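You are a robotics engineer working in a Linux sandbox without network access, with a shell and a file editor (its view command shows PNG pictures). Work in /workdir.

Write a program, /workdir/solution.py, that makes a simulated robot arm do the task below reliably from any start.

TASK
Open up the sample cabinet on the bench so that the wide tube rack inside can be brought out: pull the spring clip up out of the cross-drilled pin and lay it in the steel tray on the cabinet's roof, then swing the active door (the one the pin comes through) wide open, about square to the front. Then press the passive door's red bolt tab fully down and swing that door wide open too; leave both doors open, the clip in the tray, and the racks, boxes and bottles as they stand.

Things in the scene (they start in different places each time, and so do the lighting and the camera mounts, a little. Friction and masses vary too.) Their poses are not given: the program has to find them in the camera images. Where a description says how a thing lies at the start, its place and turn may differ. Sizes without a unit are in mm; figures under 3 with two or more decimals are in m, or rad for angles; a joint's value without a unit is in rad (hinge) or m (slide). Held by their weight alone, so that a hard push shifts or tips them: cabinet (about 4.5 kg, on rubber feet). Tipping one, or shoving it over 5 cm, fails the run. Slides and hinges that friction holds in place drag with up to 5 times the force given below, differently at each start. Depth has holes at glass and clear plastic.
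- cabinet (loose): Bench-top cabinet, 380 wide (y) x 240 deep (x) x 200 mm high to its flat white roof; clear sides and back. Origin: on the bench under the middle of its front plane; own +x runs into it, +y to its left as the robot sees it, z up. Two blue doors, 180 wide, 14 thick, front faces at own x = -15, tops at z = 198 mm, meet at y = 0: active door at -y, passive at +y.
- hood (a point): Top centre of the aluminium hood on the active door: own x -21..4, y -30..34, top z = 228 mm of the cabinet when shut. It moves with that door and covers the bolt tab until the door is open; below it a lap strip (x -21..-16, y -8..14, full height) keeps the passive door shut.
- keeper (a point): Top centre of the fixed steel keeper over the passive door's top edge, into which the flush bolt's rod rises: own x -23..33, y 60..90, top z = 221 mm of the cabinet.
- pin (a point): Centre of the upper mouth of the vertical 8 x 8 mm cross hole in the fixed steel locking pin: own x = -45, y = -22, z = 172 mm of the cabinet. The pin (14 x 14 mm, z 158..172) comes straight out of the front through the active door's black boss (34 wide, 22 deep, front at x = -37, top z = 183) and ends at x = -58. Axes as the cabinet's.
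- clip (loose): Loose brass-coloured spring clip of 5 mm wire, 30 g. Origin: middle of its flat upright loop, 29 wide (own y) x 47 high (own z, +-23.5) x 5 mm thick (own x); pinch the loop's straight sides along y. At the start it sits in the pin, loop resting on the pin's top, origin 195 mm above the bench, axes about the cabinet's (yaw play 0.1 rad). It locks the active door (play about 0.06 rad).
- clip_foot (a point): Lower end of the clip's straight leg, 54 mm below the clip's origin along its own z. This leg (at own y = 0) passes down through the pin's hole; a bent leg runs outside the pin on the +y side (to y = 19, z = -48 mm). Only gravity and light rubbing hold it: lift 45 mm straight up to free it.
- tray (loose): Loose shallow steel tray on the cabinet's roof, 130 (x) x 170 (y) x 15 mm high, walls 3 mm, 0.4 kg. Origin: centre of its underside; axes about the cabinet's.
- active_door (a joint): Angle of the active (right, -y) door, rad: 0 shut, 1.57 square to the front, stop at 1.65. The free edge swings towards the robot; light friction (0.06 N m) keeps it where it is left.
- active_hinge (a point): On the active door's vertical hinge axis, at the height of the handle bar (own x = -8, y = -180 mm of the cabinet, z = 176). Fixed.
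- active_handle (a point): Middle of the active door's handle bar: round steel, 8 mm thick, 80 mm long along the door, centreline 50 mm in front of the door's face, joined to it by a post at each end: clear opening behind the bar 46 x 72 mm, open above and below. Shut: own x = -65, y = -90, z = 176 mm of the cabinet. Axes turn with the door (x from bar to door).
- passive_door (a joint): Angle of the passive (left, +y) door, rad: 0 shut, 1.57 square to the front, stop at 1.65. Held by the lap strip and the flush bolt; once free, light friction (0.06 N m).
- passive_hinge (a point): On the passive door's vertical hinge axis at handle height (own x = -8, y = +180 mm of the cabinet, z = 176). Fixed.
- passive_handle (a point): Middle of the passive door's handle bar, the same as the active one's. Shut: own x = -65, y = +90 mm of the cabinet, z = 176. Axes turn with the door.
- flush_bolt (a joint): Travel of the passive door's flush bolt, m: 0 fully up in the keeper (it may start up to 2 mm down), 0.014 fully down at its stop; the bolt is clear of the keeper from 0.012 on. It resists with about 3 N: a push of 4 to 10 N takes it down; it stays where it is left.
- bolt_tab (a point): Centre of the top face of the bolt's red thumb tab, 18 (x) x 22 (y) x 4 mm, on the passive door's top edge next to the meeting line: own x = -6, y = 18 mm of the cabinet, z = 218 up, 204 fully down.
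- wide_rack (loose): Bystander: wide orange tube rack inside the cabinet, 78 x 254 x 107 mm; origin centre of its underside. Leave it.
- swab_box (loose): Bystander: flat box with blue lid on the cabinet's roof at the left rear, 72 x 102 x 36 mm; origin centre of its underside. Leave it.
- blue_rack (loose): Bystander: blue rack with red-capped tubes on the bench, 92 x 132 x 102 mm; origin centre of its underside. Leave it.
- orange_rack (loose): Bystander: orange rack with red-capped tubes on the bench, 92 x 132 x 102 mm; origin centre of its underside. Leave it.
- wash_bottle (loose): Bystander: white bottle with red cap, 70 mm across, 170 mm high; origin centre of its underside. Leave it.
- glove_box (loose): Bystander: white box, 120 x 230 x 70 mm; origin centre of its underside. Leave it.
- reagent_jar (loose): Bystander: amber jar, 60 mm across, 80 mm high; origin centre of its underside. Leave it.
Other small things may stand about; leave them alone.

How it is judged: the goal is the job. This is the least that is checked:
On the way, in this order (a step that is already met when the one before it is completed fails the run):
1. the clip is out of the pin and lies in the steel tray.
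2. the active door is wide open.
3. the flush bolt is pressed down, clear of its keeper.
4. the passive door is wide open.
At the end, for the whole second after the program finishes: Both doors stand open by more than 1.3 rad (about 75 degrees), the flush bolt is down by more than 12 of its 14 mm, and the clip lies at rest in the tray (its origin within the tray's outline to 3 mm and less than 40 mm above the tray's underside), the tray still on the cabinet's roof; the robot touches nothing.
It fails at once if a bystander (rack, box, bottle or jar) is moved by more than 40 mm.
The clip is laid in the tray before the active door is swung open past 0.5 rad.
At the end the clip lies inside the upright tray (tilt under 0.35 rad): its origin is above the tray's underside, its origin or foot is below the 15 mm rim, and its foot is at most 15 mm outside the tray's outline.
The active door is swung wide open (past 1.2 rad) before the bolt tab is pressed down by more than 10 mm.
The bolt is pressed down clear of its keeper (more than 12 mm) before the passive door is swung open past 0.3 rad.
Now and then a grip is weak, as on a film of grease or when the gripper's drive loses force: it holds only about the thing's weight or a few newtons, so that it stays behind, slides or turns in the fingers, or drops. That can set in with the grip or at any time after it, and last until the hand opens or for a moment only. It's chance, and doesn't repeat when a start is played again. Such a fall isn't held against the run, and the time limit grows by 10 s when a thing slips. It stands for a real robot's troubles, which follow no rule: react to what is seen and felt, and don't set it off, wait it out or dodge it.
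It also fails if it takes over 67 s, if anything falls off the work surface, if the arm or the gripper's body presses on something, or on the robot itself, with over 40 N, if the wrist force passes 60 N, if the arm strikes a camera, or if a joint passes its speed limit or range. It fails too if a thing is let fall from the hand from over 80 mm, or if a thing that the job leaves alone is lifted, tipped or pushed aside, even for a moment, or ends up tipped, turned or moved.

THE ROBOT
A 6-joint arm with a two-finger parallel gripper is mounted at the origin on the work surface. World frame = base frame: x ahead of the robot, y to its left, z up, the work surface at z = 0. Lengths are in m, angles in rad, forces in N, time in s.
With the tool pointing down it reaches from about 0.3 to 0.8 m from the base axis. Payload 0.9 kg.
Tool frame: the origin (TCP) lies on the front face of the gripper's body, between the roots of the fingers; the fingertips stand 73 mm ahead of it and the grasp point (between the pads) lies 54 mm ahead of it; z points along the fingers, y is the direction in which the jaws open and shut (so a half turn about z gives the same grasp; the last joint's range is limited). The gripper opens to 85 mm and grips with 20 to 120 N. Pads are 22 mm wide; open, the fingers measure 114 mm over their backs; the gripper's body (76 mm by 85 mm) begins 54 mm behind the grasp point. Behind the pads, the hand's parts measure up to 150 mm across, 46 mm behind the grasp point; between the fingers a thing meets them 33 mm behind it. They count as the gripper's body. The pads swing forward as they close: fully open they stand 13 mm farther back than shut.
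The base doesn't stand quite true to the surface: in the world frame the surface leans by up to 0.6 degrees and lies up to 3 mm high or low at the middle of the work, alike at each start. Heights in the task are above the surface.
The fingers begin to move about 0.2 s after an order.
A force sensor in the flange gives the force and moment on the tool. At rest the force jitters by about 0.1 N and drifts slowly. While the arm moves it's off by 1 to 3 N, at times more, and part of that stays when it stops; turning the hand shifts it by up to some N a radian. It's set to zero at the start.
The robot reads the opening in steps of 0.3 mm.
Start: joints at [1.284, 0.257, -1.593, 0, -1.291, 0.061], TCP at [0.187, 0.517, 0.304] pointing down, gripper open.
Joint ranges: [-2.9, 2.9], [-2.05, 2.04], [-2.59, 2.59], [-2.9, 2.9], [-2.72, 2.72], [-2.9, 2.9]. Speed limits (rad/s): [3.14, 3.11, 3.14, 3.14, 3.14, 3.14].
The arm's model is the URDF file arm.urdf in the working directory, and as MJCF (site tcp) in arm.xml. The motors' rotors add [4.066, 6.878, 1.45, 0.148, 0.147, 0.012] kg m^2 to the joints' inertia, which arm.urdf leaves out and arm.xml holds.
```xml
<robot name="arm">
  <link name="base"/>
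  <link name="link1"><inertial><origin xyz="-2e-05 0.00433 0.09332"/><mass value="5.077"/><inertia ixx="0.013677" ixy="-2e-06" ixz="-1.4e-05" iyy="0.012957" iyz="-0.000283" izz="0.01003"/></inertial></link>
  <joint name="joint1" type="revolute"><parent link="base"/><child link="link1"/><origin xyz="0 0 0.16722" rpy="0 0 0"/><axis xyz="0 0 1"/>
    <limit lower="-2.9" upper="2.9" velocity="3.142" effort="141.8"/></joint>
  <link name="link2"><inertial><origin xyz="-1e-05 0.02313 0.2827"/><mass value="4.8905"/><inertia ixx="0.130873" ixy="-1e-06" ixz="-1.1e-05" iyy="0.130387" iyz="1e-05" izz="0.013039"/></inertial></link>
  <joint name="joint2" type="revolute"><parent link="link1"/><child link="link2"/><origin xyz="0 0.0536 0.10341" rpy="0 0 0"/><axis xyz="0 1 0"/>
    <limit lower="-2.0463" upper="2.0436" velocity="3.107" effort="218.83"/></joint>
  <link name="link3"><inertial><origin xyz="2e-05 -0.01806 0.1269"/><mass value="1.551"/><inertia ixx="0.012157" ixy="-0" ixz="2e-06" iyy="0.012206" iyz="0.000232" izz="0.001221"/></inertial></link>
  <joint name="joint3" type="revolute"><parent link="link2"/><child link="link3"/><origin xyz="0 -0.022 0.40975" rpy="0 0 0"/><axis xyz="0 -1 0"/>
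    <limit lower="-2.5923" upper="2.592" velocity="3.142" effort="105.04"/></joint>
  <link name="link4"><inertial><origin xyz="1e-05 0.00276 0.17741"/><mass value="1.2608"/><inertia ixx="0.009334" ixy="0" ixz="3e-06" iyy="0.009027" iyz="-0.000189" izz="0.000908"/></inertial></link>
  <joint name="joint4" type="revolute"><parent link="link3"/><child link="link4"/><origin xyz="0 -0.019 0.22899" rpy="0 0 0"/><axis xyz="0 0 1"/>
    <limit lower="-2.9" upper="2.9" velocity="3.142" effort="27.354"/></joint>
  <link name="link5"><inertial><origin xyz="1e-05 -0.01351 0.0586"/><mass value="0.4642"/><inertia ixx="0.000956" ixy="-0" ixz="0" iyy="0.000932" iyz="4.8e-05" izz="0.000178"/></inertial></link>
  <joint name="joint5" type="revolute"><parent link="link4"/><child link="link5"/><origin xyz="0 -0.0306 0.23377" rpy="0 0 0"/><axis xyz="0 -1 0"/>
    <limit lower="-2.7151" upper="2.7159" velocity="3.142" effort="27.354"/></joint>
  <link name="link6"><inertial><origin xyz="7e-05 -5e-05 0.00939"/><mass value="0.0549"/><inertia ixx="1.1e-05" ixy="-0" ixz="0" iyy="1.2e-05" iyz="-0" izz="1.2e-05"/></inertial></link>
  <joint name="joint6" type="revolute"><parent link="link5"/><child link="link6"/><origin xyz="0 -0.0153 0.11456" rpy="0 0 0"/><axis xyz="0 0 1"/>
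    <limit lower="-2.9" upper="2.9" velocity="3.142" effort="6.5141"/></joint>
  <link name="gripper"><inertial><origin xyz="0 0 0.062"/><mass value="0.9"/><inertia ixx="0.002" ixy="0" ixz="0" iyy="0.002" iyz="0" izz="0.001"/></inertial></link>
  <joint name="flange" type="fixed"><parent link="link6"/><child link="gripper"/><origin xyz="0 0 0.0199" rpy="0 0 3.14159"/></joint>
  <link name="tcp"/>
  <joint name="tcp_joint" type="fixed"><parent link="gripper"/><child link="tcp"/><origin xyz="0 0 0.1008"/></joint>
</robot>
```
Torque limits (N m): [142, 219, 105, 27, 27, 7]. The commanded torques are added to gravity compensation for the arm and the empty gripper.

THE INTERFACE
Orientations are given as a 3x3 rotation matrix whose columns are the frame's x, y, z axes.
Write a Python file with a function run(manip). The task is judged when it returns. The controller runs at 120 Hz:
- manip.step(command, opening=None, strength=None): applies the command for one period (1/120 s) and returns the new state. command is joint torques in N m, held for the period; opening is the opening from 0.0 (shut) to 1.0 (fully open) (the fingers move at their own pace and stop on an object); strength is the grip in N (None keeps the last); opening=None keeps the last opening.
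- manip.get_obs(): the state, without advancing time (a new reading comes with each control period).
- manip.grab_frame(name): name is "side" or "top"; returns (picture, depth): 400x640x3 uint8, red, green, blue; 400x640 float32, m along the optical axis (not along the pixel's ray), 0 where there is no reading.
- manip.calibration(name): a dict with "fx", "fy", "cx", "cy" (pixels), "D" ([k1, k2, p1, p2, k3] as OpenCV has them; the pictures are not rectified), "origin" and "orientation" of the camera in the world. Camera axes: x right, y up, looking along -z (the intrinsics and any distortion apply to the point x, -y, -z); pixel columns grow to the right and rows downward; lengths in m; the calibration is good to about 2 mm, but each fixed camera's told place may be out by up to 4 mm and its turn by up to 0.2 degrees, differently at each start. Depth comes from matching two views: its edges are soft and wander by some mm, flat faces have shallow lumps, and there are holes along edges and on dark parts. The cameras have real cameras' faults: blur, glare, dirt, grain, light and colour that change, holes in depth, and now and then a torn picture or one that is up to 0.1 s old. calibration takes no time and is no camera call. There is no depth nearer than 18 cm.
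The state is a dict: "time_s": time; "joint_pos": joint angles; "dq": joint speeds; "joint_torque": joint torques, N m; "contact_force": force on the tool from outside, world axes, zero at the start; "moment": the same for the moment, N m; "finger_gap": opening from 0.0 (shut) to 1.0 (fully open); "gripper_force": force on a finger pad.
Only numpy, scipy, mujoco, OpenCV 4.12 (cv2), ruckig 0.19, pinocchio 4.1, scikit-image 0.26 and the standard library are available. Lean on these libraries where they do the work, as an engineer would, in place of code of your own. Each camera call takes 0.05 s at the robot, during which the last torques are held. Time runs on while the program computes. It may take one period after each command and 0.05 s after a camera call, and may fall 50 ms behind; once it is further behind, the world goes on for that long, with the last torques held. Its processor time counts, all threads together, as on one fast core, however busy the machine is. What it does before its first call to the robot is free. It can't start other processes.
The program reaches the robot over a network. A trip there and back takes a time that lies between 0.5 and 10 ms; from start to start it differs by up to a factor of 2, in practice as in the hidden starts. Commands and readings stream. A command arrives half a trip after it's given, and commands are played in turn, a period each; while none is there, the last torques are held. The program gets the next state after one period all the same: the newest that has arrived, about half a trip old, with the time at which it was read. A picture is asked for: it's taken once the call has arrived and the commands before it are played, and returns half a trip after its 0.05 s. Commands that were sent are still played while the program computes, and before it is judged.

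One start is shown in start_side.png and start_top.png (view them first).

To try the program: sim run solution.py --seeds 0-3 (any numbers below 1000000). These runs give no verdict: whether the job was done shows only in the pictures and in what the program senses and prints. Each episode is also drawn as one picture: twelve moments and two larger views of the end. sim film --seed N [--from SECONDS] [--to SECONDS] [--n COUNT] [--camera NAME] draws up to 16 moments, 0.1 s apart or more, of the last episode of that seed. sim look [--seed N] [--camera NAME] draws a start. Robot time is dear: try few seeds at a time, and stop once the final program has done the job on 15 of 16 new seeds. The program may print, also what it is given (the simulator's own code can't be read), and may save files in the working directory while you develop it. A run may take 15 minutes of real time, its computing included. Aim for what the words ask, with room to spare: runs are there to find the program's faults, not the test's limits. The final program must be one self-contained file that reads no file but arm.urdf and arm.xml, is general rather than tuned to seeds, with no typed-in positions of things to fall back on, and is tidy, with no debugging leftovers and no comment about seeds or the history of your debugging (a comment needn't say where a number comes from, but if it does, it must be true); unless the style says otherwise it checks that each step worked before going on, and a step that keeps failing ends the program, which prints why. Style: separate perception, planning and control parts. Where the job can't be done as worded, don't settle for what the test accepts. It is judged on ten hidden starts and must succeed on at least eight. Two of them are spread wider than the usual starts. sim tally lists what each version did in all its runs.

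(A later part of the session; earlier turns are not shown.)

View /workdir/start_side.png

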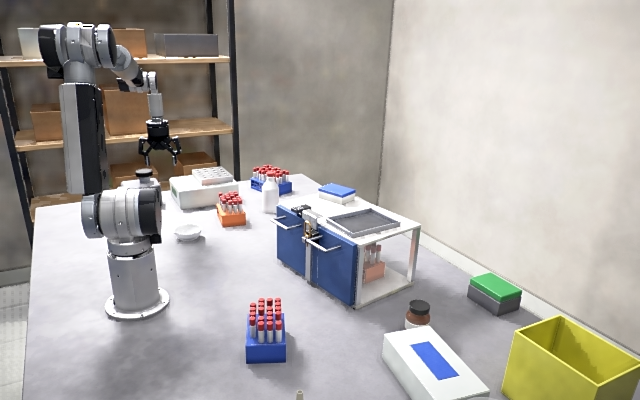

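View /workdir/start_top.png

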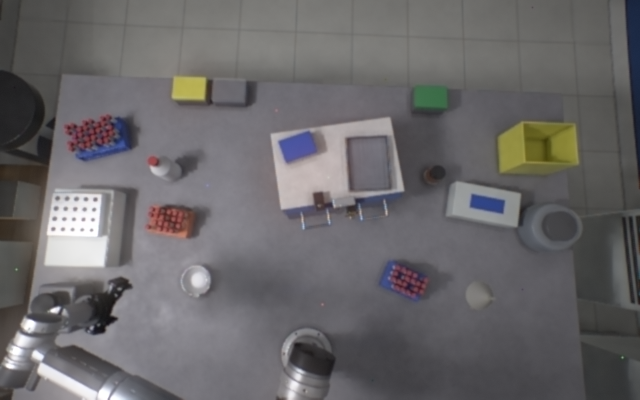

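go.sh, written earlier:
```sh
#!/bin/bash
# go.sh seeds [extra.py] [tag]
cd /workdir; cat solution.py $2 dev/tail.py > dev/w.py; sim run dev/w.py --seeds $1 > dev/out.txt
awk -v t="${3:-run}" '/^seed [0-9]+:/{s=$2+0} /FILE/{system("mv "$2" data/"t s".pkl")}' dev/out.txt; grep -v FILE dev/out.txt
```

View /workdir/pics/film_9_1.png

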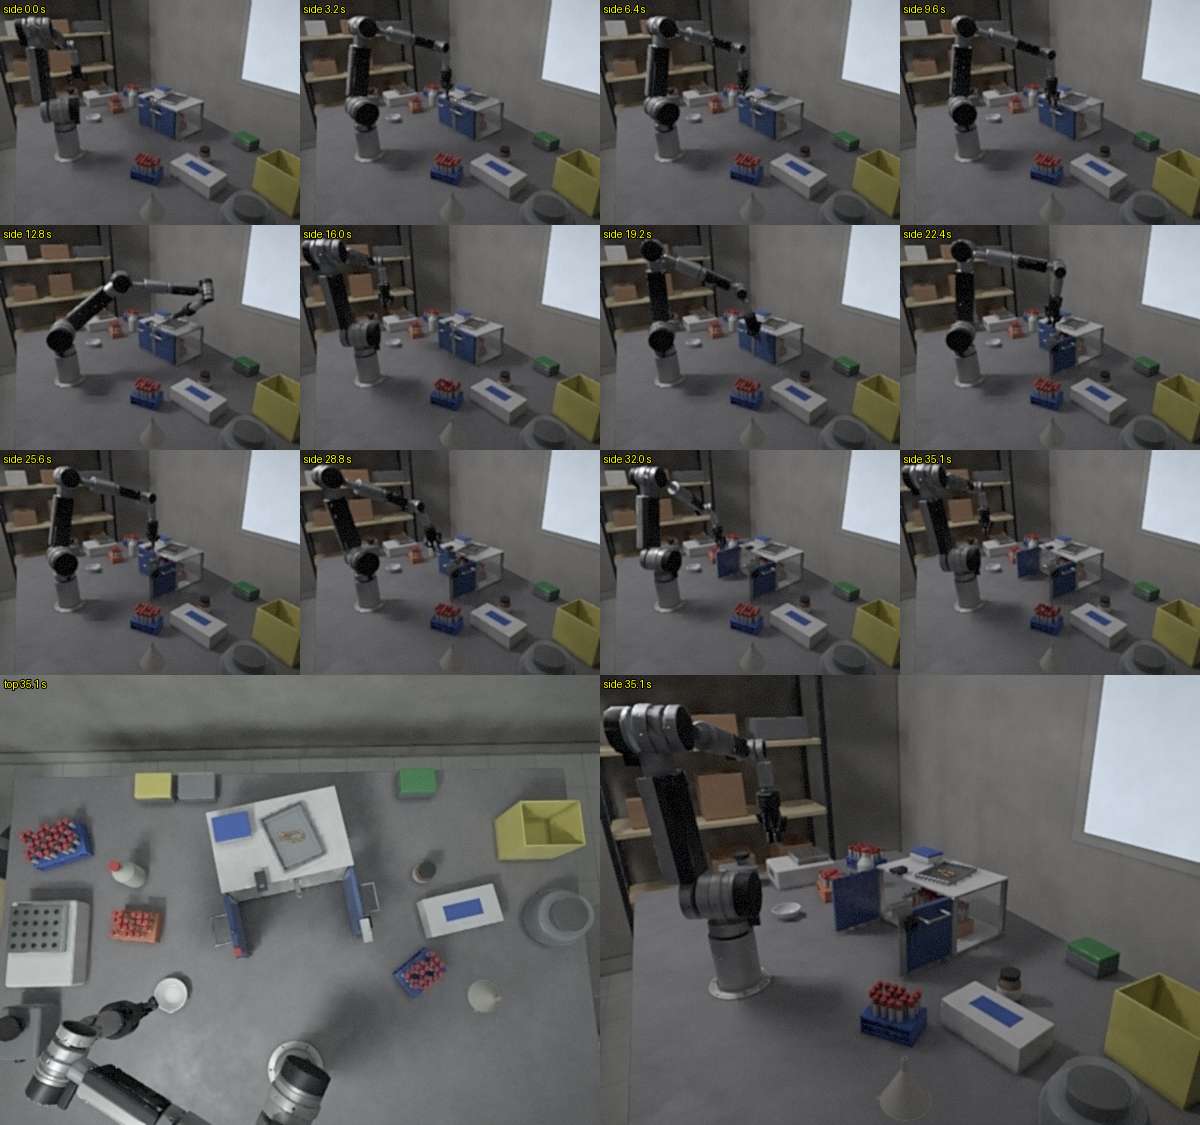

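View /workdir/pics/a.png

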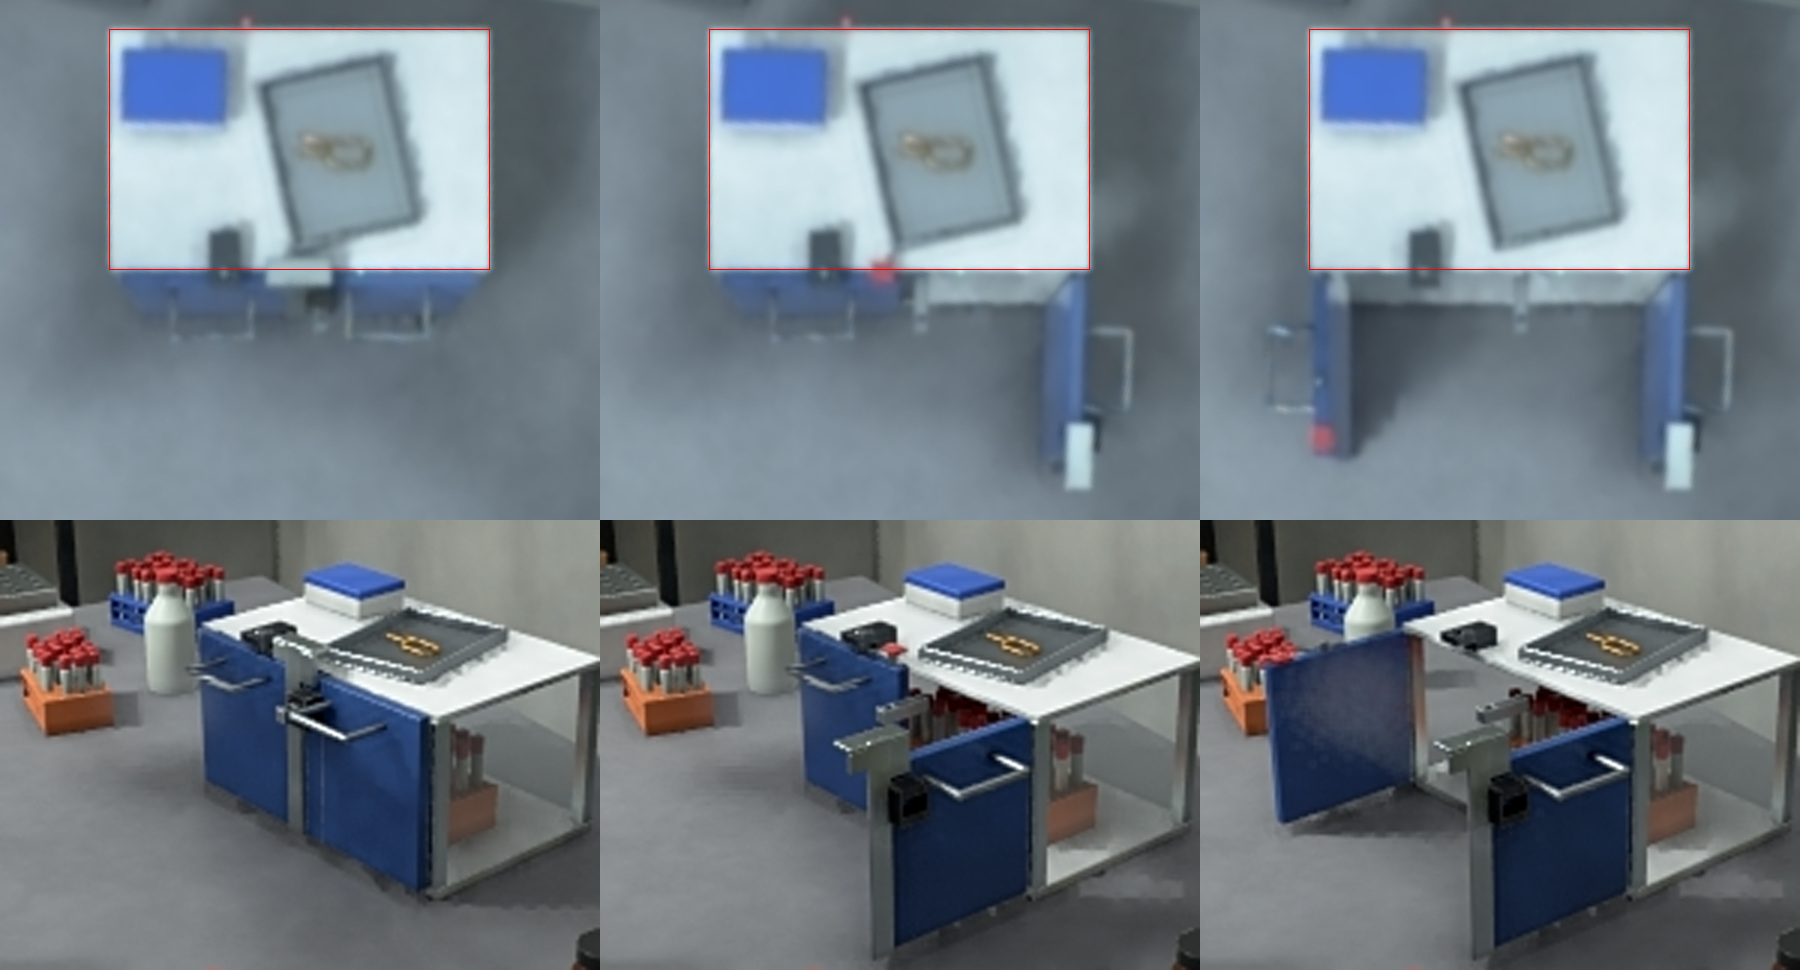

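```bash
cd /workdir; cat > dev/x1.py <<'E'

def _r(self):
    self.survey();self.feel_cabinet();arm=self.arm;c=self.cabinet
    for turn in (np.pi/2,-np.pi/2):
        self.travel(c@downward([-.007,.112,.213],turn))
        print(turn,'y',within(c,arm.touch(-c[:3,1],.03))*1e3);arm.move(pose(c[:3,1]*.005)@arm.goal)
        self.travel(c@downward([-.045,.072,.213],turn))
        print(turn,'x',within(c,arm.touch(c[:3,0],.03))*1e3);arm.move(pose(-c[:3,0]*.005)@arm.goal)
Job.run=_r
E
dev/go.sh 1-2 dev/x1.py x
cat > dev/t.py <<'E'
import sys;sys.path[:0]=['.','dev']
from ov import *
np.set_printoptions(precision=0,suppress=True,linewidth=200)
d,V=load('run1');t=V[3][0]
H=within(d['seen'],t.points())[...,2]
for door in (ACTIVE,PASSIVE):
    A=np.arange(1.3,1.8,.03)
    P=np.array([apply(d['seen']@door.swing(a),np.linspace([-.008,door.side*.11,.198],[-.008,door.side*.02,.198],20)) for a in A])
    h=t.sample(H,P);print(A*100);print(np.nanmean(h,1)*1e3);print(np.isnan(h).sum(1))
E
python -W ignore dev/t.py
```

```text
seed 1: ran (19.87 s, 0.12 s of it while the program computed)
  peaks (forces smoothed over 0.04 s; joint_speed as a share of its limit): {'wrist_N': 6.57, 'joint_speed': 0.73}
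  printed:
    tray score 2.77516508102417
    probe 0 [ 0.          0.         -1.46686154] 3.375
    probe 1 [3.80949592 0.         0.        ] 5.3083
    probe 2 [ 0.         -4.38669392  0.        ] 7.325
    1.5707963267948966 y [ -7.00625071  97.19682586 213.10940473]
    1.5707963267948966 x [-34.94397317  72.25525367 212.79285841]
    -1.5707963267948966 y [ -6.97546952  97.19696421 213.07881247]
    -1.5707963267948966 x [-34.83149866  72.27336435 212.78819136]
seed 2: ran (19.41 s, 0.13 s of it while the program computed)
  peaks (forces smoothed over 0.04 s; joint_speed as a share of its limit): {'wrist_N': 7.01, 'joint_speed': 0.73}
  printed:
    tray score 2.995302200317383
    probe 0 [ 0.          0.         -2.02691919] 3.5583
    probe 1 [-3.42528782 -0.         -0.        ] 5.15
    probe 2 [-0.          1.67594832 -0.        ] 6.8833
    1.5707963267948966 y [ -7.16193707  97.14331352 212.99436707]
    1.5707963267948966 x [-34.86682195  72.1415737  212.77695735]
    -1.5707963267948966 y [ -7.17243979  97.18702476 213.00054577]
    -1.5707963267948966 x [-34.85735408  72.15566644 212.80579243]
seed 1 drawn, picture: /workdir/pics/film_11_1.png
seed 2 drawn, picture: /workdir/pics/film_11_2.png
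2 run
[130. 133. 136. 139. 142. 145. 148. 151. 154. 157. 160. 163. 166. 169. 172. 175. 178.]
[ 62.  91. 111. 134. 155. 174. 190. 199. 200. 197. 221. 213. 187.   8.   9.  20.   5.]
[ 3  5  0  0  0  0  0  0  1  8 16 16 18 17 11  5  4]
[130. 133. 136. 139. 142. 145. 148. 151. 154. 157. 160. 163. 166. 169. 172. 175. 178.]
[ 38.  47.  66.  88. 117. 148. 170. 187. 195. 196. 183. 176.  15.  11.   7.   6.   6.]
[ 1  2  2  2  1  2  2  1  2  8 15 19 18  8  7  5  4]
```

```bash
cd /workdir; python - <<'E'
s=open('solution.py').read()
def rep(a,b):
    global s
    assert s.count(a)==1,a
    s=s.replace(a,b)
rep('''FINGER_LENGTH, FULL_OPENING, PAD_WIDTH, FINGERTIP_THICKNESS = 0.073, 0.085, 0.022, 0.008
''','''FINGER_LENGTH, FULL_OPENING, PAD_WIDTH = 0.073, 0.085, 0.022
FINGERTIP_THICKNESS = 0.0118  # measured by touch, 8 mm behind the tip
''')
rep('DOOR_FACE_X, DOOR_WIDTH = -0.015, 0.180','DOOR_FACE_X, DOOR_TOP = -0.015, 0.198')
rep('HOOD_TOP = 0.228\n','')
rep('    print("tray score", best)  #DBG\n','')
a=s.index('def measure_door');b=s.index('#CLIPFIND')+len('#CLIPFIND\n')
s=s[:a]+'''def measure_door(top, cabinet, door):
    """Door angle: the one at which depth shows the most of the door's top edge."""
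    edge = np.linspace([HINGE_X, door.side * 0.12, DOOR_TOP], [HINGE_X, door.side * 0.035, DOOR_TOP], 30)
    angles = np.arange(0, 1.7, 0.02)
    heights = top.sample(top.points()[..., 2] - cabinet[2, 3],
                         np.array([apply(cabinet @ door.swing(angle), edge) for angle in angles]))
    support = np.nan_to_num(np.exp(-((heights - DOOR_TOP) / 0.015) ** 2)).mean(axis=1)
    print("door support", support.max().round(2), angles[support.argmax()])  #DBG
    if support.max() < 0.2:
        raise StepFailed(f"the {door.name} door is not in sight")
    return angles[support.argmax()]


def clip_outline(turn, face, size, cell):
    """Blurred zero-mean, unit-norm picture of the lying clip, its loop in the middle."""
    x, y = (CLIP_LOOP - CLIP_WIRE) / 2, (CLIP_WIDTH - CLIP_WIRE) / 2
    wire = np.array([[CLIP_LEG, 0], [x, 0], [0.6 * x, -y], [-0.7 * x, -y], [-x, 0],
                     [-0.7 * x, y], [0.034, y], [0.046, 0.017]]) * [1, face]
    cells = wire @ pose(z=turn)[:2, :2].T / cell + size // 2
    picture = cv2.polylines(np.zeros((size, size), np.uint8), [np.int32(cells[:, ::-1] * 16)],
                            False, 255, 1, cv2.LINE_AA, 4)
    picture = cv2.GaussianBlur(np.float32(picture), None, 0.004 / cell)
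    return (picture - picture.mean()) / np.linalg.norm(picture - picture.mean())


def find_lying_clip(before, now, cabinet):
    """Where brass has appeared on the roof or the bench: a pose in the cabinet's frame, on the
    surface under the clip's loop and with x towards its foot. None if there is none."""
    def warmth(view):
        red, blue = view.colour[..., 0], view.colour[..., 2]
        return (red - blue) / (red + blue + 40)

    cell, size, play = 0.002, 65, 20
    gained = warmth(now) - warmth(before)
    gained -= cv2.blur(gained, (41, 41))
    heights = [np.nan_to_num(view.points()[..., 2] - cabinet[2, 3]) for view in (before, now)]
    gained[ndimage.maximum_filter(np.maximum(*heights) > ROOF_Z + 0.06, 15)] = 0
    spots = []
    for grid in (level_grid((DOOR_FACE_X, CABINET_DEPTH), (-CABINET_WIDTH / 2, CABINET_WIDTH / 2), ROOF_Z, cell),
                 level_grid((-0.32, DOOR_FACE_X + 0.01), (-0.32, 0.28), 0, cell)):
        world = apply(cabinet, grid + [0, 0, CLIP_WIRE])
        brass = now.sample(gained, world)
        blobs = cv2.GaussianBlur(brass, None, 0.012 / cell, borderType=cv2.BORDER_CONSTANT)
        row, column = np.unravel_index(blobs.argmax(), blobs.shape)
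        span = size + 2 * play
        window = np.pad(brass, span // 2)[row:row + span, column:column + span]
        spots.append((grid[row, column], window))
        print("  blob", grid[row, column].round(3), blobs.max().round(4), blobs.std().round(4))  #DBG
    best, clip = 0.0, None
    for spot, window in spots:
        for turn, face in product(np.arange(0, 2 * np.pi, 0.12), (1, -1)):
            outline = clip_outline(turn, face, size, cell)
            _, strength, _, (column, row) = cv2.minMaxLoc(cv2.matchTemplate(window, outline, cv2.TM_CCORR))
            likeness = strength / (np.linalg.norm(window[row:row + size, column:column + size]) + 0.3)
            if likeness > best:
                best, clip = likeness, pose(spot + [(row - play) * cell, (column - play) * cell, 0], z=turn)
                dbg = strength, turn  #DBG
    print("  clip", now.camera.name, np.round([best, *dbg], 2), clip[:3, 3].round(3))  #DBG
    return clip if best > 0.4 else None


def lies_in_tray(clip, tray):
    """Whether the clip's loop and foot are both within the tray's outline."""
    ends = within(tray, apply(clip, [[-CLIP_LOOP / 2, 0, 0], [CLIP_LEG, 0, 0]]))
    return np.all(abs(ends) < [*TRAY_SIZE / 2 + CLIP_WIRE, TRAY_RIM])

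'''+s[b:]
rep('from dataclasses import dataclass\n','from dataclasses import dataclass\nfrom itertools import product\n')
rep('''downward([0, 0, CLIP_LEG], -np.pi / 2)
''','''downward([0, 0, CLIP_LEG], -np.pi / 2)


def pad_retreat(gap):
    """How far the fingertips stand behind their shut position."""
    return np.interp(gap, [0.025, 0.04, 0.055, 0.07, FULL_OPENING], [0, 0.0015, 0.004, 0.0077, 0.013])


def obstacle_points(seen, tray):
    """Depth points in the cabinet's frame, with the cabinet's front and the tray's rim, which
    depth blurs, put in from their known shapes."""
    blurred = (abs(seen[:, 0] + 0.04) < 0.05) & (abs(seen[:, 1]) < 0.21) & (seen[:, 2] < DOOR_TOP - 0.008)
    doors = [[DOOR_FACE_X, y, z] for y in np.arange(-HINGE_Y, HINGE_Y, 0.008) for z in np.arange(0, DOOR_TOP, 0.008)]
    fittings = level_grid((HANDLE_X - HANDLE_THICKNESS / 2, DOOR_FACE_X), (-0.134, 0.136), HANDLE_Z - 0.008, 0.008)
    corners = np.array([[1, 1, 1], [1, -1, 1], [-1, -1, 1], [-1, 1, 1]]) * [*TRAY_SIZE / 2, TRAY_RIM]
    rim = apply(tray, np.linspace(corners, np.roll(corners, 1, axis=0), 30))
    return np.vstack([seen[~blurred & np.isfinite(seen[:, 2])], doors, fittings.reshape(-1, 3), rim.reshape(-1, 3)])


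def clearance(hand, gap, obstacles):
    """Least distance from obstacles to the room that the hand sweeps coming in along its fingers."""
    x, y, z = within(hand, obstacles).T
    parts = ((PAD_WIDTH / 2, gap / 2 + 0.015, 0.0), (0.020, 0.075, 0.040),
             (0.040, 0.045, FINGER_LENGTH - pad_retreat(gap)), (0.070, 0.070, 0.230))
    return min(np.max([abs(x) - half_x, abs(y) - half_y, z + behind], axis=0).min(initial=1)
               for half_x, half_y, behind in parts)


def lying_grasps(clip, obstacles):
    """Free grasps (hand pose, gap) for a lying clip, the squarest and most upright first."""
    offsets = obstacles - clip[:3, 3]
    obstacles = obstacles[(offsets[:, 2] > 0.013) & (np.hypot(*offsets[:, :2].T) < 0.1 + offsets[:, 2])]
    obstacles = np.unique(np.round(obstacles / 0.004), axis=0) * 0.004
    choices = product(np.arange(-5, 6) * 0.25, np.arange(-4, 5) * 0.18)
    for skew, lean in sorted(choices, key=lambda choice: abs(choice[0]) + 0.5 * abs(choice[1])):
        gap = min(FULL_OPENING, 0.05 + 0.045 * abs(skew))
        pinch = [0.015 * min(1, abs(skew)), 0, PAD_WIDTH / 2 * abs(np.sin(lean))]
        hand = clip @ pose(pinch, z=skew) @ pose([-0.007 * np.sign(lean), 0, 0], y=lean, x=np.pi)
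        if clearance(hand, gap, obstacles) > 0.004:
            yield (hand if hand[0, 0] > 0 else hand @ pose(z=np.pi)), gap
''')
rep('''        return self.gap

''','''        return self.gap

    def skim_shut(self):
        """Close slowly, backing off as the pads swing forward so that the tips keep their height."""
        start, gap = self.target, self.gap
        end = self.model.joints(backed_off(self.goal, pad_retreat(gap)), start)
        for order in np.arange(gap, 0, -0.06 * PERIOD):
            self.set_gap(order)
            self._servo(end + (start - end) * pad_retreat(self.gap) / max(pad_retreat(gap), 1e-4))

''')
rep('''    def set_gap(self, gap, strength=None):
        self.opening, self.strength = gap / FULL_OPENING, strength or self.strength

    def grip(self, gap, strength=None):''','''    def set_gap(self, gap):
        self.opening = min(1.0, gap / FULL_OPENING)

    def grip(self, gap):''')
rep('self.set_gap(gap, strength)','self.set_gap(gap)')
rep('self.opening, self.strength = 1.0, 40.0','self.opening = 1.0')
rep('self.opening, self.strength)','self.opening, GRIP_STRENGTH)')
rep('PERIOD = 1 / 120\n','PERIOD = 1 / 120\nGRIP_STRENGTH = 40.0\n')
rep('DOOR_OPEN = 1.55\n','DOOR_OPEN = 1.55\nASIDE = [0.20, 0.40, 0.29]  # fingertip place at which the arm hides nothing from the cameras\nDOWN = np.array([0.0, 0.0, -1.0])\n')
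s=s[:s.index('ATTEMPTS = 3')]+'''ATTEMPTS = 4
CLIP_GAP, HANDLE_GAP = 0.048, 0.030  # openings on approach
EMPTY_GAP = 0.002                    # fingers that close further hold nothing


class Job:
    def __init__(self, manip):
        self.cameras = [Camera(manip, "top"), Camera(manip, "side")]
        self.arm = Arm(manip, Model())
        self.first_views = None
        self.seen_cabinet = None  # as the top camera has it
        self.cabinet = None       # as the arm has felt it
        self.tray = None          # in the cabinet's frame

    def run(self):
        self.attempt("find the cabinet and the tray", self.survey)
        self.attempt("feel for the keeper", self.feel_cabinet)
        self.stow_clip()
        self.open_door(ACTIVE)
        self.attempt("press the bolt down", self.press_bolt)
        self.check_all(self.open_door(PASSIVE))

    def report(self, message):
        print(f"{self.arm.state['time_s']:5.1f} s  {message}")

    def attempt(self, name, step):
        for _ in range(ATTEMPTS):
            try:
                return step()
            except StepFailed as failure:
                self.report(failure)
        raise StepFailed(f"could not {name} in {ATTEMPTS} attempts")

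    def travel(self, hand):
        """Rise to the travel height, cross, and come down to a pose."""
        arm, level = self.arm, self.cabinet[2, 3] + TRAVEL_Z
        if arm.goal[2, 3] < level - 0.002:
            arm.move(raised(arm.goal, level - arm.goal[2, 3]))
        arm.move(raised(hand, max(0, level - hand[2, 3])), speed=0.9)
        if hand[2, 3] < level:
            self.approach(hand, speed=0.25)

    def approach(self, hand, speed=0.15):
        if not self.arm.move(hand, speed, self.arm.force_over(14)):
            raise StepFailed("the hand met something on its way in")

    def let_go(self, gap, distance):
        self.arm.grip(gap)
        self.arm.move(backed_off(self.arm.goal, distance), speed=0.3)

    def look(self):
        self.travel(downward(ASIDE, 0.5))
        self.arm.rest()
        return [camera.view() for camera in self.cameras]

    # Finding the cabinet

    def survey(self):
        self.arm.rest()
        self.first_views = [camera.view() for camera in self.cameras]
        self.seen_cabinet = find_cabinet(self.first_views[0])
        self.tray = find_tray(self.first_views[0], self.seen_cabinet)

    def feel_cabinet(self):
        """Take the camera's error out of the pose by touching the keeper's top, front and side."""
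        arm, standoff = self.arm, 0.016
        y, z = np.mean(KEEPER_Y), KEEPER_TOP - 0.008
        probes = np.array([[[0, y, KEEPER_TOP], DOWN],
                           [[KEEPER_FRONT - PAD_WIDTH / 2, y, z], [1, 0, 0]],
                           [[HINGE_X, KEEPER_Y[1] + FINGERTIP_THICKNESS, z], [0, -1, 0]]])
        self.cabinet = self.seen_cabinet
        arm.set_gap(0)
        self.travel(raised(self.cabinet @ downward(probes[0, 0]), standoff))
        for spot, direction in probes:
            start, heading = spot - standoff * direction, self.cabinet[:3, :3] @ direction
            corner = np.where(direction, start, within(self.cabinet, arm.goal[:3, 3]))
            self.approach(self.cabinet @ downward(corner))
            self.approach(self.cabinet @ downward(start))
            if not arm.touch(heading, 2 * standoff):
                raise StepFailed("the keeper is not where the camera saw it")
            self.cabinet = self.cabinet @ pose((within(self.cabinet, arm.hand[:3, 3]) - spot) * abs(direction))
            arm.move(pose(-0.005 * heading) @ arm.goal)
        error = within(self.seen_cabinet, self.cabinet[:3, 3])
        self.report(f"cabinet felt {np.round(error * 1000, 1)} mm from where it was seen")

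    # The clip

    def locate_clip(self, views):
        for before, now in zip(self.first_views, views):
            clip = find_lying_clip(before, now, self.seen_cabinet)
            if clip is not None:
                return clip
        return None

    def stow_clip(self):
        """Bring the clip from the pin, or from wherever it has fallen, until it is seen in the tray."""
        clip = None
        for _ in range(ATTEMPTS):
            try:
                if clip is None:
                    self.draw_clip()
                else:
                    self.retrieve_clip(clip, views[0])
            except StepFailed as failure:
                self.report(failure)
            views = self.look()
            clip = self.locate_clip(views)
            if clip is not None and lies_in_tray(clip, self.tray):
                return self.report("the clip lies in the tray")
        raise StepFailed(f"could not get the clip into the tray in {ATTEMPTS} attempts")

    def require_clip(self):
        if self.arm.gap < EMPTY_GAP:
            raise StepFailed("the clip is not in the fingers")

    def draw_clip(self):
        arm, grasp = self.arm, self.cabinet @ downward(CLIP_IN_PIN - [0, 0, CLIP_BITE])
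        arm.set_gap(CLIP_GAP)
        self.travel(raised(grasp, TRAVEL_Z - CLIP_IN_PIN[2] + CLIP_BITE))
        arm.grip(CLIP_GAP)
        self.approach(grasp)
        arm.grip(0)
        self.require_clip()
        if not arm.move(raised(grasp, CLIP_LIFT), 0.2, arm.force_over(20)):
            arm.move(grasp, 0.05, arm.force_over(30))
            arm.grip(CLIP_GAP)
            raise StepFailed("the clip jams in the pin")
        self.set_clip_down(laying_pose(self.cabinet, self.tray))

    def retrieve_clip(self, clip, top):
        arm, run_in = self.arm, 0.07 if clip[2, 3] > 0 else 0.2
        self.report(f"picking the clip up at {np.round(clip[:3, 3], 3)} of the cabinet")
        obstacles = obstacle_points(within(self.seen_cabinet, top.points()).reshape(-1, 3), self.tray)
        for hand, gap in lying_grasps(clip, obstacles):
            grasp = self.cabinet @ hand
            middle = apply(clip, [(CLIP_LEG - CLIP_LOOP / 2) / 2, 0, -TRAY_WALL])
            place = self.cabinet @ pose(self.tray[:3, 3] - middle) @ hand
            if arm.model.reaches(arm.target, [backed_off(grasp, run_in), grasp, place]):
                break
        else:
            raise StepFailed("the clip lies where the hand cannot get at it")
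        arm.set_gap(gap)
        self.travel(backed_off(grasp, run_in))
        try:
            self.approach(raised(backed_off(grasp, -pad_retreat(gap)), 0.012))
            arm.touch(DOWN, 0.022)
            arm.move(raised(arm.goal, 0.001))
            arm.skim_shut()
            arm.grip(0)
            print("  picked", arm.gap, gap, within(self.cabinet, arm.hand[:3, 3]).round(4), hand[:3, 1:3].T.round(2).tolist())  #DBG
            arm.move(raised(arm.goal, 0.008))
        finally:
            arm.move(backed_off(grasp, run_in), speed=0.3)
        self.require_clip()
        arm.move(raised(arm.goal, place[2, 3] + 0.1 - arm.goal[2, 3]))
        arm.move(raised(place, 0.1))
        self.set_clip_down(place)

    def set_clip_down(self, place):
        arm = self.arm
        self.require_clip()
        arm.move(raised(place, 0.055))
        self.require_clip()
        arm.touch(DOWN, 0.056, speed=0.06)
        print("  laid", arm.gap, (arm.hand - place)[2, 3].round(4))  #DBG
        arm.grip(arm.gap + 0.02)
        arm.move(raised(arm.goal, 0.06))

    # The doors and the bolt

    def open_door(self, door):
        """Swing a door until it is seen wide open; returns the views that show it."""
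        angle = 0.0
        for _ in range(ATTEMPTS):
            try:
                self.swing_door(door, angle)
            except StepFailed as failure:
                self.report(failure)
            views = self.look()
            angle = measure_door(views[0], self.seen_cabinet, door)
            self.report(f"the {door.name} door stands at {angle:.2f} rad")
            if angle > WIDE_OPEN:
                return views
            if door is PASSIVE and angle < 0.05:
                self.attempt("press the bolt down", self.press_bolt)
        raise StepFailed(f"could not open the {door.name} door in {ATTEMPTS} attempts")

    def swing_door(self, door, angle):
        arm, run_in = self.arm, 0.11
        grasp, *arc = (handle_grasp(self.cabinet, door, a) for a in np.linspace(angle, DOOR_OPEN, 17))
        arm.set_gap(HANDLE_GAP)
        self.travel(backed_off(grasp, run_in))
        arm.grip(HANDLE_GAP)
        try:
            self.approach(grasp)
            blocked = arm.force_over(28)
            if not EMPTY_GAP < arm.grip(0) < 2 * HANDLE_THICKNESS:
                raise StepFailed(f"the fingers missed the {door.name} door's handle")
            if not arm.follow(arc, 0.09, lambda: blocked() or arm.gap < EMPTY_GAP):
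                raise StepFailed(f"the {door.name} door " + ("is blocked" if blocked() else "slipped from the fingers"))
        finally:
            self.let_go(HANDLE_GAP, run_in)

    def press_bolt(self):
        arm = self.arm
        arm.set_gap(0)
        self.travel(raised(self.cabinet @ downward(TAB_UP), 0.006))
        arm.touch(DOWN, BOLT_TRAVEL + 0.010, force=20)
        travel = TAB_UP[2] - within(self.cabinet, arm.hand[:3, 3])[2]
        arm.move(raised(arm.goal, TRAVEL_Z - TAB_UP[2] + travel))
        if abs(travel - BOLT_TRAVEL - 0.001) > 0.002:
            raise StepFailed(f"the fingertips stopped {travel * 1000:.1f} mm down, not at the bolt's stop")
        self.report(f"the bolt is at its stop, the fingertips {travel * 1000:.1f} mm down")

    def check_all(self, views):
        if measure_door(views[0], self.seen_cabinet, ACTIVE) <= WIDE_OPEN:
            raise StepFailed("the active door no longer stands wide open")
        clip = self.locate_clip(views)
        if clip is None or not lies_in_tray(clip, self.tray):
            raise StepFailed("the clip is no longer seen in the tray")
        self.report("done: both doors open, bolt down, clip in the tray")


def run(manip):
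    job = Job(manip)
    try:
        job.run()
    except StepFailed as failure:
        job.report(f"stopped: {failure}")
    job.arm.rest()
'''
rep('KEEPER_X, KEEPER_Y, KEEPER_TOP = (-0.023, 0.033),','KEEPER_FRONT, KEEPER_Y, KEEPER_TOP = -0.023,')
rep('DOOR_OPEN = 1.55\n','''CLIP_BITE = 0.004       # how far the fingertips reach past the middle of the loop
CLIP_LIFT = 0.115       # frees the clip and takes its foot above the hood
DOOR_OPEN = 1.55        # door angle aimed for
WIDE_OPEN = 1.42        # least door angle accepted
''')
rep('downward([0, 0, CLIP_LEG], -np.pi / 2)','downward([0, 0, CLIP_LEG - CLIP_BITE], -np.pi / 2)')
rep('''"""Creep along a direction; returns the fingertip position at contact, or None."""
        self.hold(0.08)
        if self.move(pose(direction * reach) @ self.goal, speed, self.force_over(force, direction)):
            return None
        return self.hand[:3, 3]
''','''"""Creep along a direction until something resists; returns whether it did."""
        self.hold(0.12)
        return not self.move(pose(direction * reach) @ self.goal, speed, self.force_over(force, direction))
''')
rep('''    def torque(self''','''    def reaches(self, joints, hands):
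        """Whether the arm can go through hand poses in straight lines."""
        try:
            for hand in hands:
                for between in line(self.hand(joints), hand):
                    joints = self.joints(between, joints)
        except StepFailed:
            return False
        return True

    def torque(self''')
open('solution.py','w').write(s)
E
dev/go.sh 0-7
```

```text
seed 0: ran (35.25 s, 0.53 s of it while the program computed)
  peaks (forces smoothed over 0.04 s; joint_speed as a share of its limit): {'wrist_N': 19.63, 'joint_speed': 0.66}
  printed:
      7.7 s  cabinet felt [-2.3 -2.3 -0.1] mm from where it was seen
      laid 0.026877517564402813 -0.0011
      blob [ 0.119 -0.05   0.2  ] 0.0688 0.0087
      blob [-0.314  0.258  0.   ] 0.0095 0.002
      clip top [0.78 1.73 1.44] [ 0.111 -0.074  0.2  ]
     15.6 s  the clip lies in the tray
    door support 0.85 1.54
     23.6 s  the active door stands at 1.54 rad
     27.1 s  the bolt is at its stop, the fingertips 14.5 mm down
    door support 0.98 1.52
     33.3 s  the passive door stands at 1.52 rad
    door support 0.69 1.54
      blob [-0.009  0.146  0.2  ] 0.0728 0.0138
      blob [-0.176  0.232  0.   ] 0.0625 0.0176
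      clip top [0.57 1.42 1.32] [-0.019  0.122  0.2  ]
     33.3 s  stopped: the clip is no longer seen in the tray
seed 1: ran (36.53 s, 0.43 s of it while the program computed)
  peaks (forces smoothed over 0.04 s; joint_speed as a share of its limit): {'wrist_N': 21.87, 'joint_speed': 0.67}
  printed:
      8.4 s  cabinet felt [ 3.8 -8.2 -1.6] mm from where it was seen
      laid 0.026877517564402813 -0.0008
      blob [ 0.121 -0.03   0.2  ] 0.0626 0.0078
      blob [-0.052 -0.058  0.   ] 0.0088 0.004
      clip top [0.74 1.47 1.2 ] [ 0.117 -0.052  0.2  ]
     16.4 s  the clip lies in the tray
    door support 0.94 1.52
     24.6 s  the active door stands at 1.52 rad
     28.2 s  the bolt is at its stop, the fingertips 14.8 mm down
    door support 0.73 1.52
     34.6 s  the passive door stands at 1.52 rad
    door support 0.92 1.52
      blob [-0.009 -0.14   0.2  ] 0.0681 0.0157
      blob [-0.16   0.204  0.   ] 0.1067 0.0242
      clip top [0.52 1.59 1.44] [-0.019 -0.14   0.2  ]
     34.6 s  stopped: the clip is no longer seen in the tray
seed 2: ran (37.49 s, 0.56 s of it while the program computed)
  peaks (forces smoothed over 0.04 s; joint_speed as a share of its limit): {'wrist_N': 19.63, 'joint_speed': 0.65}
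  printed:
      7.9 s  cabinet felt [-3.5 -2.1 -2. ] mm from where it was seen
      laid 0.026877517564402813 -0.0008
      blob [ 0.127 -0.042  0.2  ] 0.0827 0.0104
      blob [-0.026  0.088  0.   ] 0.0169 0.0053
      clip top [0.76 1.96 1.44] [ 0.123 -0.064  0.2  ]
     16.2 s  the clip lies in the tray
    door support 0.96 1.5
     25.3 s  the active door stands at 1.50 rad
     29.0 s  the bolt is at its stop, the fingertips 14.6 mm down
    door support 0.85 1.52
     35.5 s  the passive door stands at 1.52 rad
    door support 0.92 1.52
      blob [ 0.127 -0.042  0.2  ] 0.0816 0.0171
      blob [-0.194 -0.238  0.   ] 0.1693 0.0308
      clip top [0.77 2.   1.56] [ 0.123 -0.064  0.2  ]
     35.5 s  done: both doors open, bolt down, clip in the tray
seed 3: ran (36.08 s, 0.52 s of it while the program computed)
  peaks (forces smoothed over 0.04 s; joint_speed as a share of its limit): {'wrist_N': 19.24, 'joint_speed': 0.65}
  printed:
      7.8 s  cabinet felt [ 0.5  1.4 -1.7] mm from where it was seen
      laid 0.026877517564402813 -0.0008
      blob [ 0.135 -0.04   0.2  ] 0.0531 0.007
      blob [-0.058 -0.072  0.   ] 0.0102 0.0062
      clip top [0.74 1.39 1.56] [ 0.131 -0.064  0.2  ]
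     15.9 s  the clip lies in the tray
    door support 0.94 1.52
     24.2 s  the active door stands at 1.52 rad
     27.8 s  the bolt is at its stop, the fingertips 14.7 mm down
    door support 0.99 1.54
     34.1 s  the passive door stands at 1.54 rad
    door support 0.92 1.52
      blob [-0.009 -0.142  0.2  ] 0.0807 0.0168
      blob [-0.176  0.206  0.   ] 0.1235 0.0241
      clip top [0.54 1.83 1.8 ] [ 0.001 -0.144  0.2  ]
     34.1 s  stopped: the clip is no longer seen in the tray
seed 4: ran (36.08 s, 0.52 s of it while the program computed)
  peaks (forces smoothed over 0.04 s; joint_speed as a share of its limit): {'wrist_N': 19.12, 'joint_speed': 0.65}
  printed:
      7.6 s  cabinet felt [3.  1.  5.6] mm from where it was seen
      laid 0.026877517564402813 -0.0008
      blob [ 0.143 -0.056  0.2  ] 0.0733 0.0088
      blob [-0.026  0.038  0.   ] 0.0061 0.0038
      clip top [0.76 1.67 1.44] [ 0.137 -0.078  0.2  ]
     15.8 s  the clip lies in the tray
    door support 0.85 1.54
     24.1 s  the active door stands at 1.54 rad
     27.7 s  the bolt is at its stop, the fingertips 14.6 mm down
    door support 0.94 1.52
     34.1 s  the passive door stands at 1.52 rad
    door support 0.81 1.54
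      blob [ 0.143 -0.056  0.2  ] 0.0741 0.0157
      blob [-0.162  0.218  0.   ] 0.1102 0.0231
      clip top [0.75 1.66 1.44] [ 0.137 -0.078  0.2  ]
     34.1 s  done: both doors open, bolt down, clip in the tray
seed 5: ran (34.95 s, 0.51 s of it while the program computed)
  peaks (forces smoothed over 0.04 s; joint_speed as a share of its limit): {'wrist_N': 18.99, 'joint_speed': 0.67}
  printed:
      7.6 s  cabinet felt [ 1.1 -1.1  2.7] mm from where it was seen
      laid 0.026877517564402813 -0.0011
      blob [ 0.129 -0.042  0.2  ] 0.0802 0.0093
      blob [-0.314  0.198  0.   ] 0.0167 0.0049
      clip top [0.75 1.76 1.08] [ 0.121 -0.068  0.2  ]
     15.4 s  the clip lies in the tray
    door support 0.39 1.54
     23.0 s  the active door stands at 1.54 rad
     26.5 s  the bolt is at its stop, the fingertips 14.6 mm down
    door support 1.0 1.5
     33.0 s  the passive door stands at 1.50 rad
    door support 0.3 1.56
      blob [ 0.129 -0.042  0.2  ] 0.0802 0.0165
      blob [-0.166  0.242  0.   ] 0.1159 0.0219
      clip top [0.76 1.81 1.08] [ 0.119 -0.068  0.2  ]
     33.0 s  done: both doors open, bolt down, clip in the tray
seed 6: ran (35.48 s, 0.5 s of it while the program computed)
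  peaks (forces smoothed over 0.04 s; joint_speed as a share of its limit): {'wrist_N': 18.99, 'joint_speed': 0.65}
  printed:
      7.8 s  cabinet felt [3.5 0.8 0.4] mm from where it was seen
      laid 0.026877517564402813 -0.0008
      blob [ 0.135 -0.066  0.2  ] 0.0682 0.0099
      blob [-0.078 -0.038  0.   ] 0.0133 0.0065
      clip top [0.77 1.88 1.56] [ 0.131 -0.066  0.2  ]
     15.7 s  the clip lies in the tray
    door support 0.94 1.56
     23.8 s  the active door stands at 1.56 rad
     27.3 s  the bolt is at its stop, the fingertips 14.7 mm down
    door support 0.97 1.52
     33.5 s  the passive door stands at 1.52 rad
    door support 0.96 1.58
      blob [-0.009  0.142  0.2  ] 0.0688 0.0149
      blob [-0.178  0.22   0.   ] 0.1257 0.0216
      clip top [0.55 1.42 4.56] [0.001 0.146 0.2  ]
     33.5 s  stopped: the clip is no longer seen in the tray
seed 7: ran (35.58 s, 0.57 s of it while the program computed)
  peaks (forces smoothed over 0.04 s; joint_speed as a share of its limit): {'wrist_N': 20.95, 'joint_speed': 0.66}
  printed:
      7.6 s  cabinet felt [1.6 0.8 3.4] mm from where it was seen
      laid 0.026877517564402813 -0.0008
      blob [ 0.151 -0.066  0.2  ] 0.044 0.0051
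      blob [-0.048 -0.054  0.   ] 0.0116 0.0058
      clip top [0.68 0.98 1.44] [ 0.143 -0.088  0.2  ]
     15.7 s  the clip lies in the tray
    door support 0.63 1.56
     23.6 s  the active door stands at 1.56 rad
     27.2 s  the bolt is at its stop, the fingertips 14.9 mm down
    door support 0.97 1.5
     33.6 s  the passive door stands at 1.50 rad
    door support 0.82 1.56
      blob [-0.009  0.14   0.2  ] 0.0653 0.0125
      blob [-0.162  0.228  0.   ] 0.1385 0.0231
      clip top [0.55 1.43 1.32] [-0.021  0.116  0.2  ]
     33.6 s  stopped: the clip is no longer seen in the tray
seed 0 drawn, picture: /workdir/pics/film_19_0.png
seed 1 drawn, picture: /workdir/pics/film_19_1.png
seed 2 drawn, picture: /workdir/pics/film_19_2.png
seed 3 drawn, picture: /workdir/pics/film_19_3.png
seed 4 drawn, picture: /workdir/pics/film_19_4.png
seed 5 drawn, picture: /workdir/pics/film_19_5.png
seed 6 drawn, picture: /workdir/pics/film_19_6.png
seed 7 drawn, picture: /workdir/pics/film_19_7.png
8 run
```

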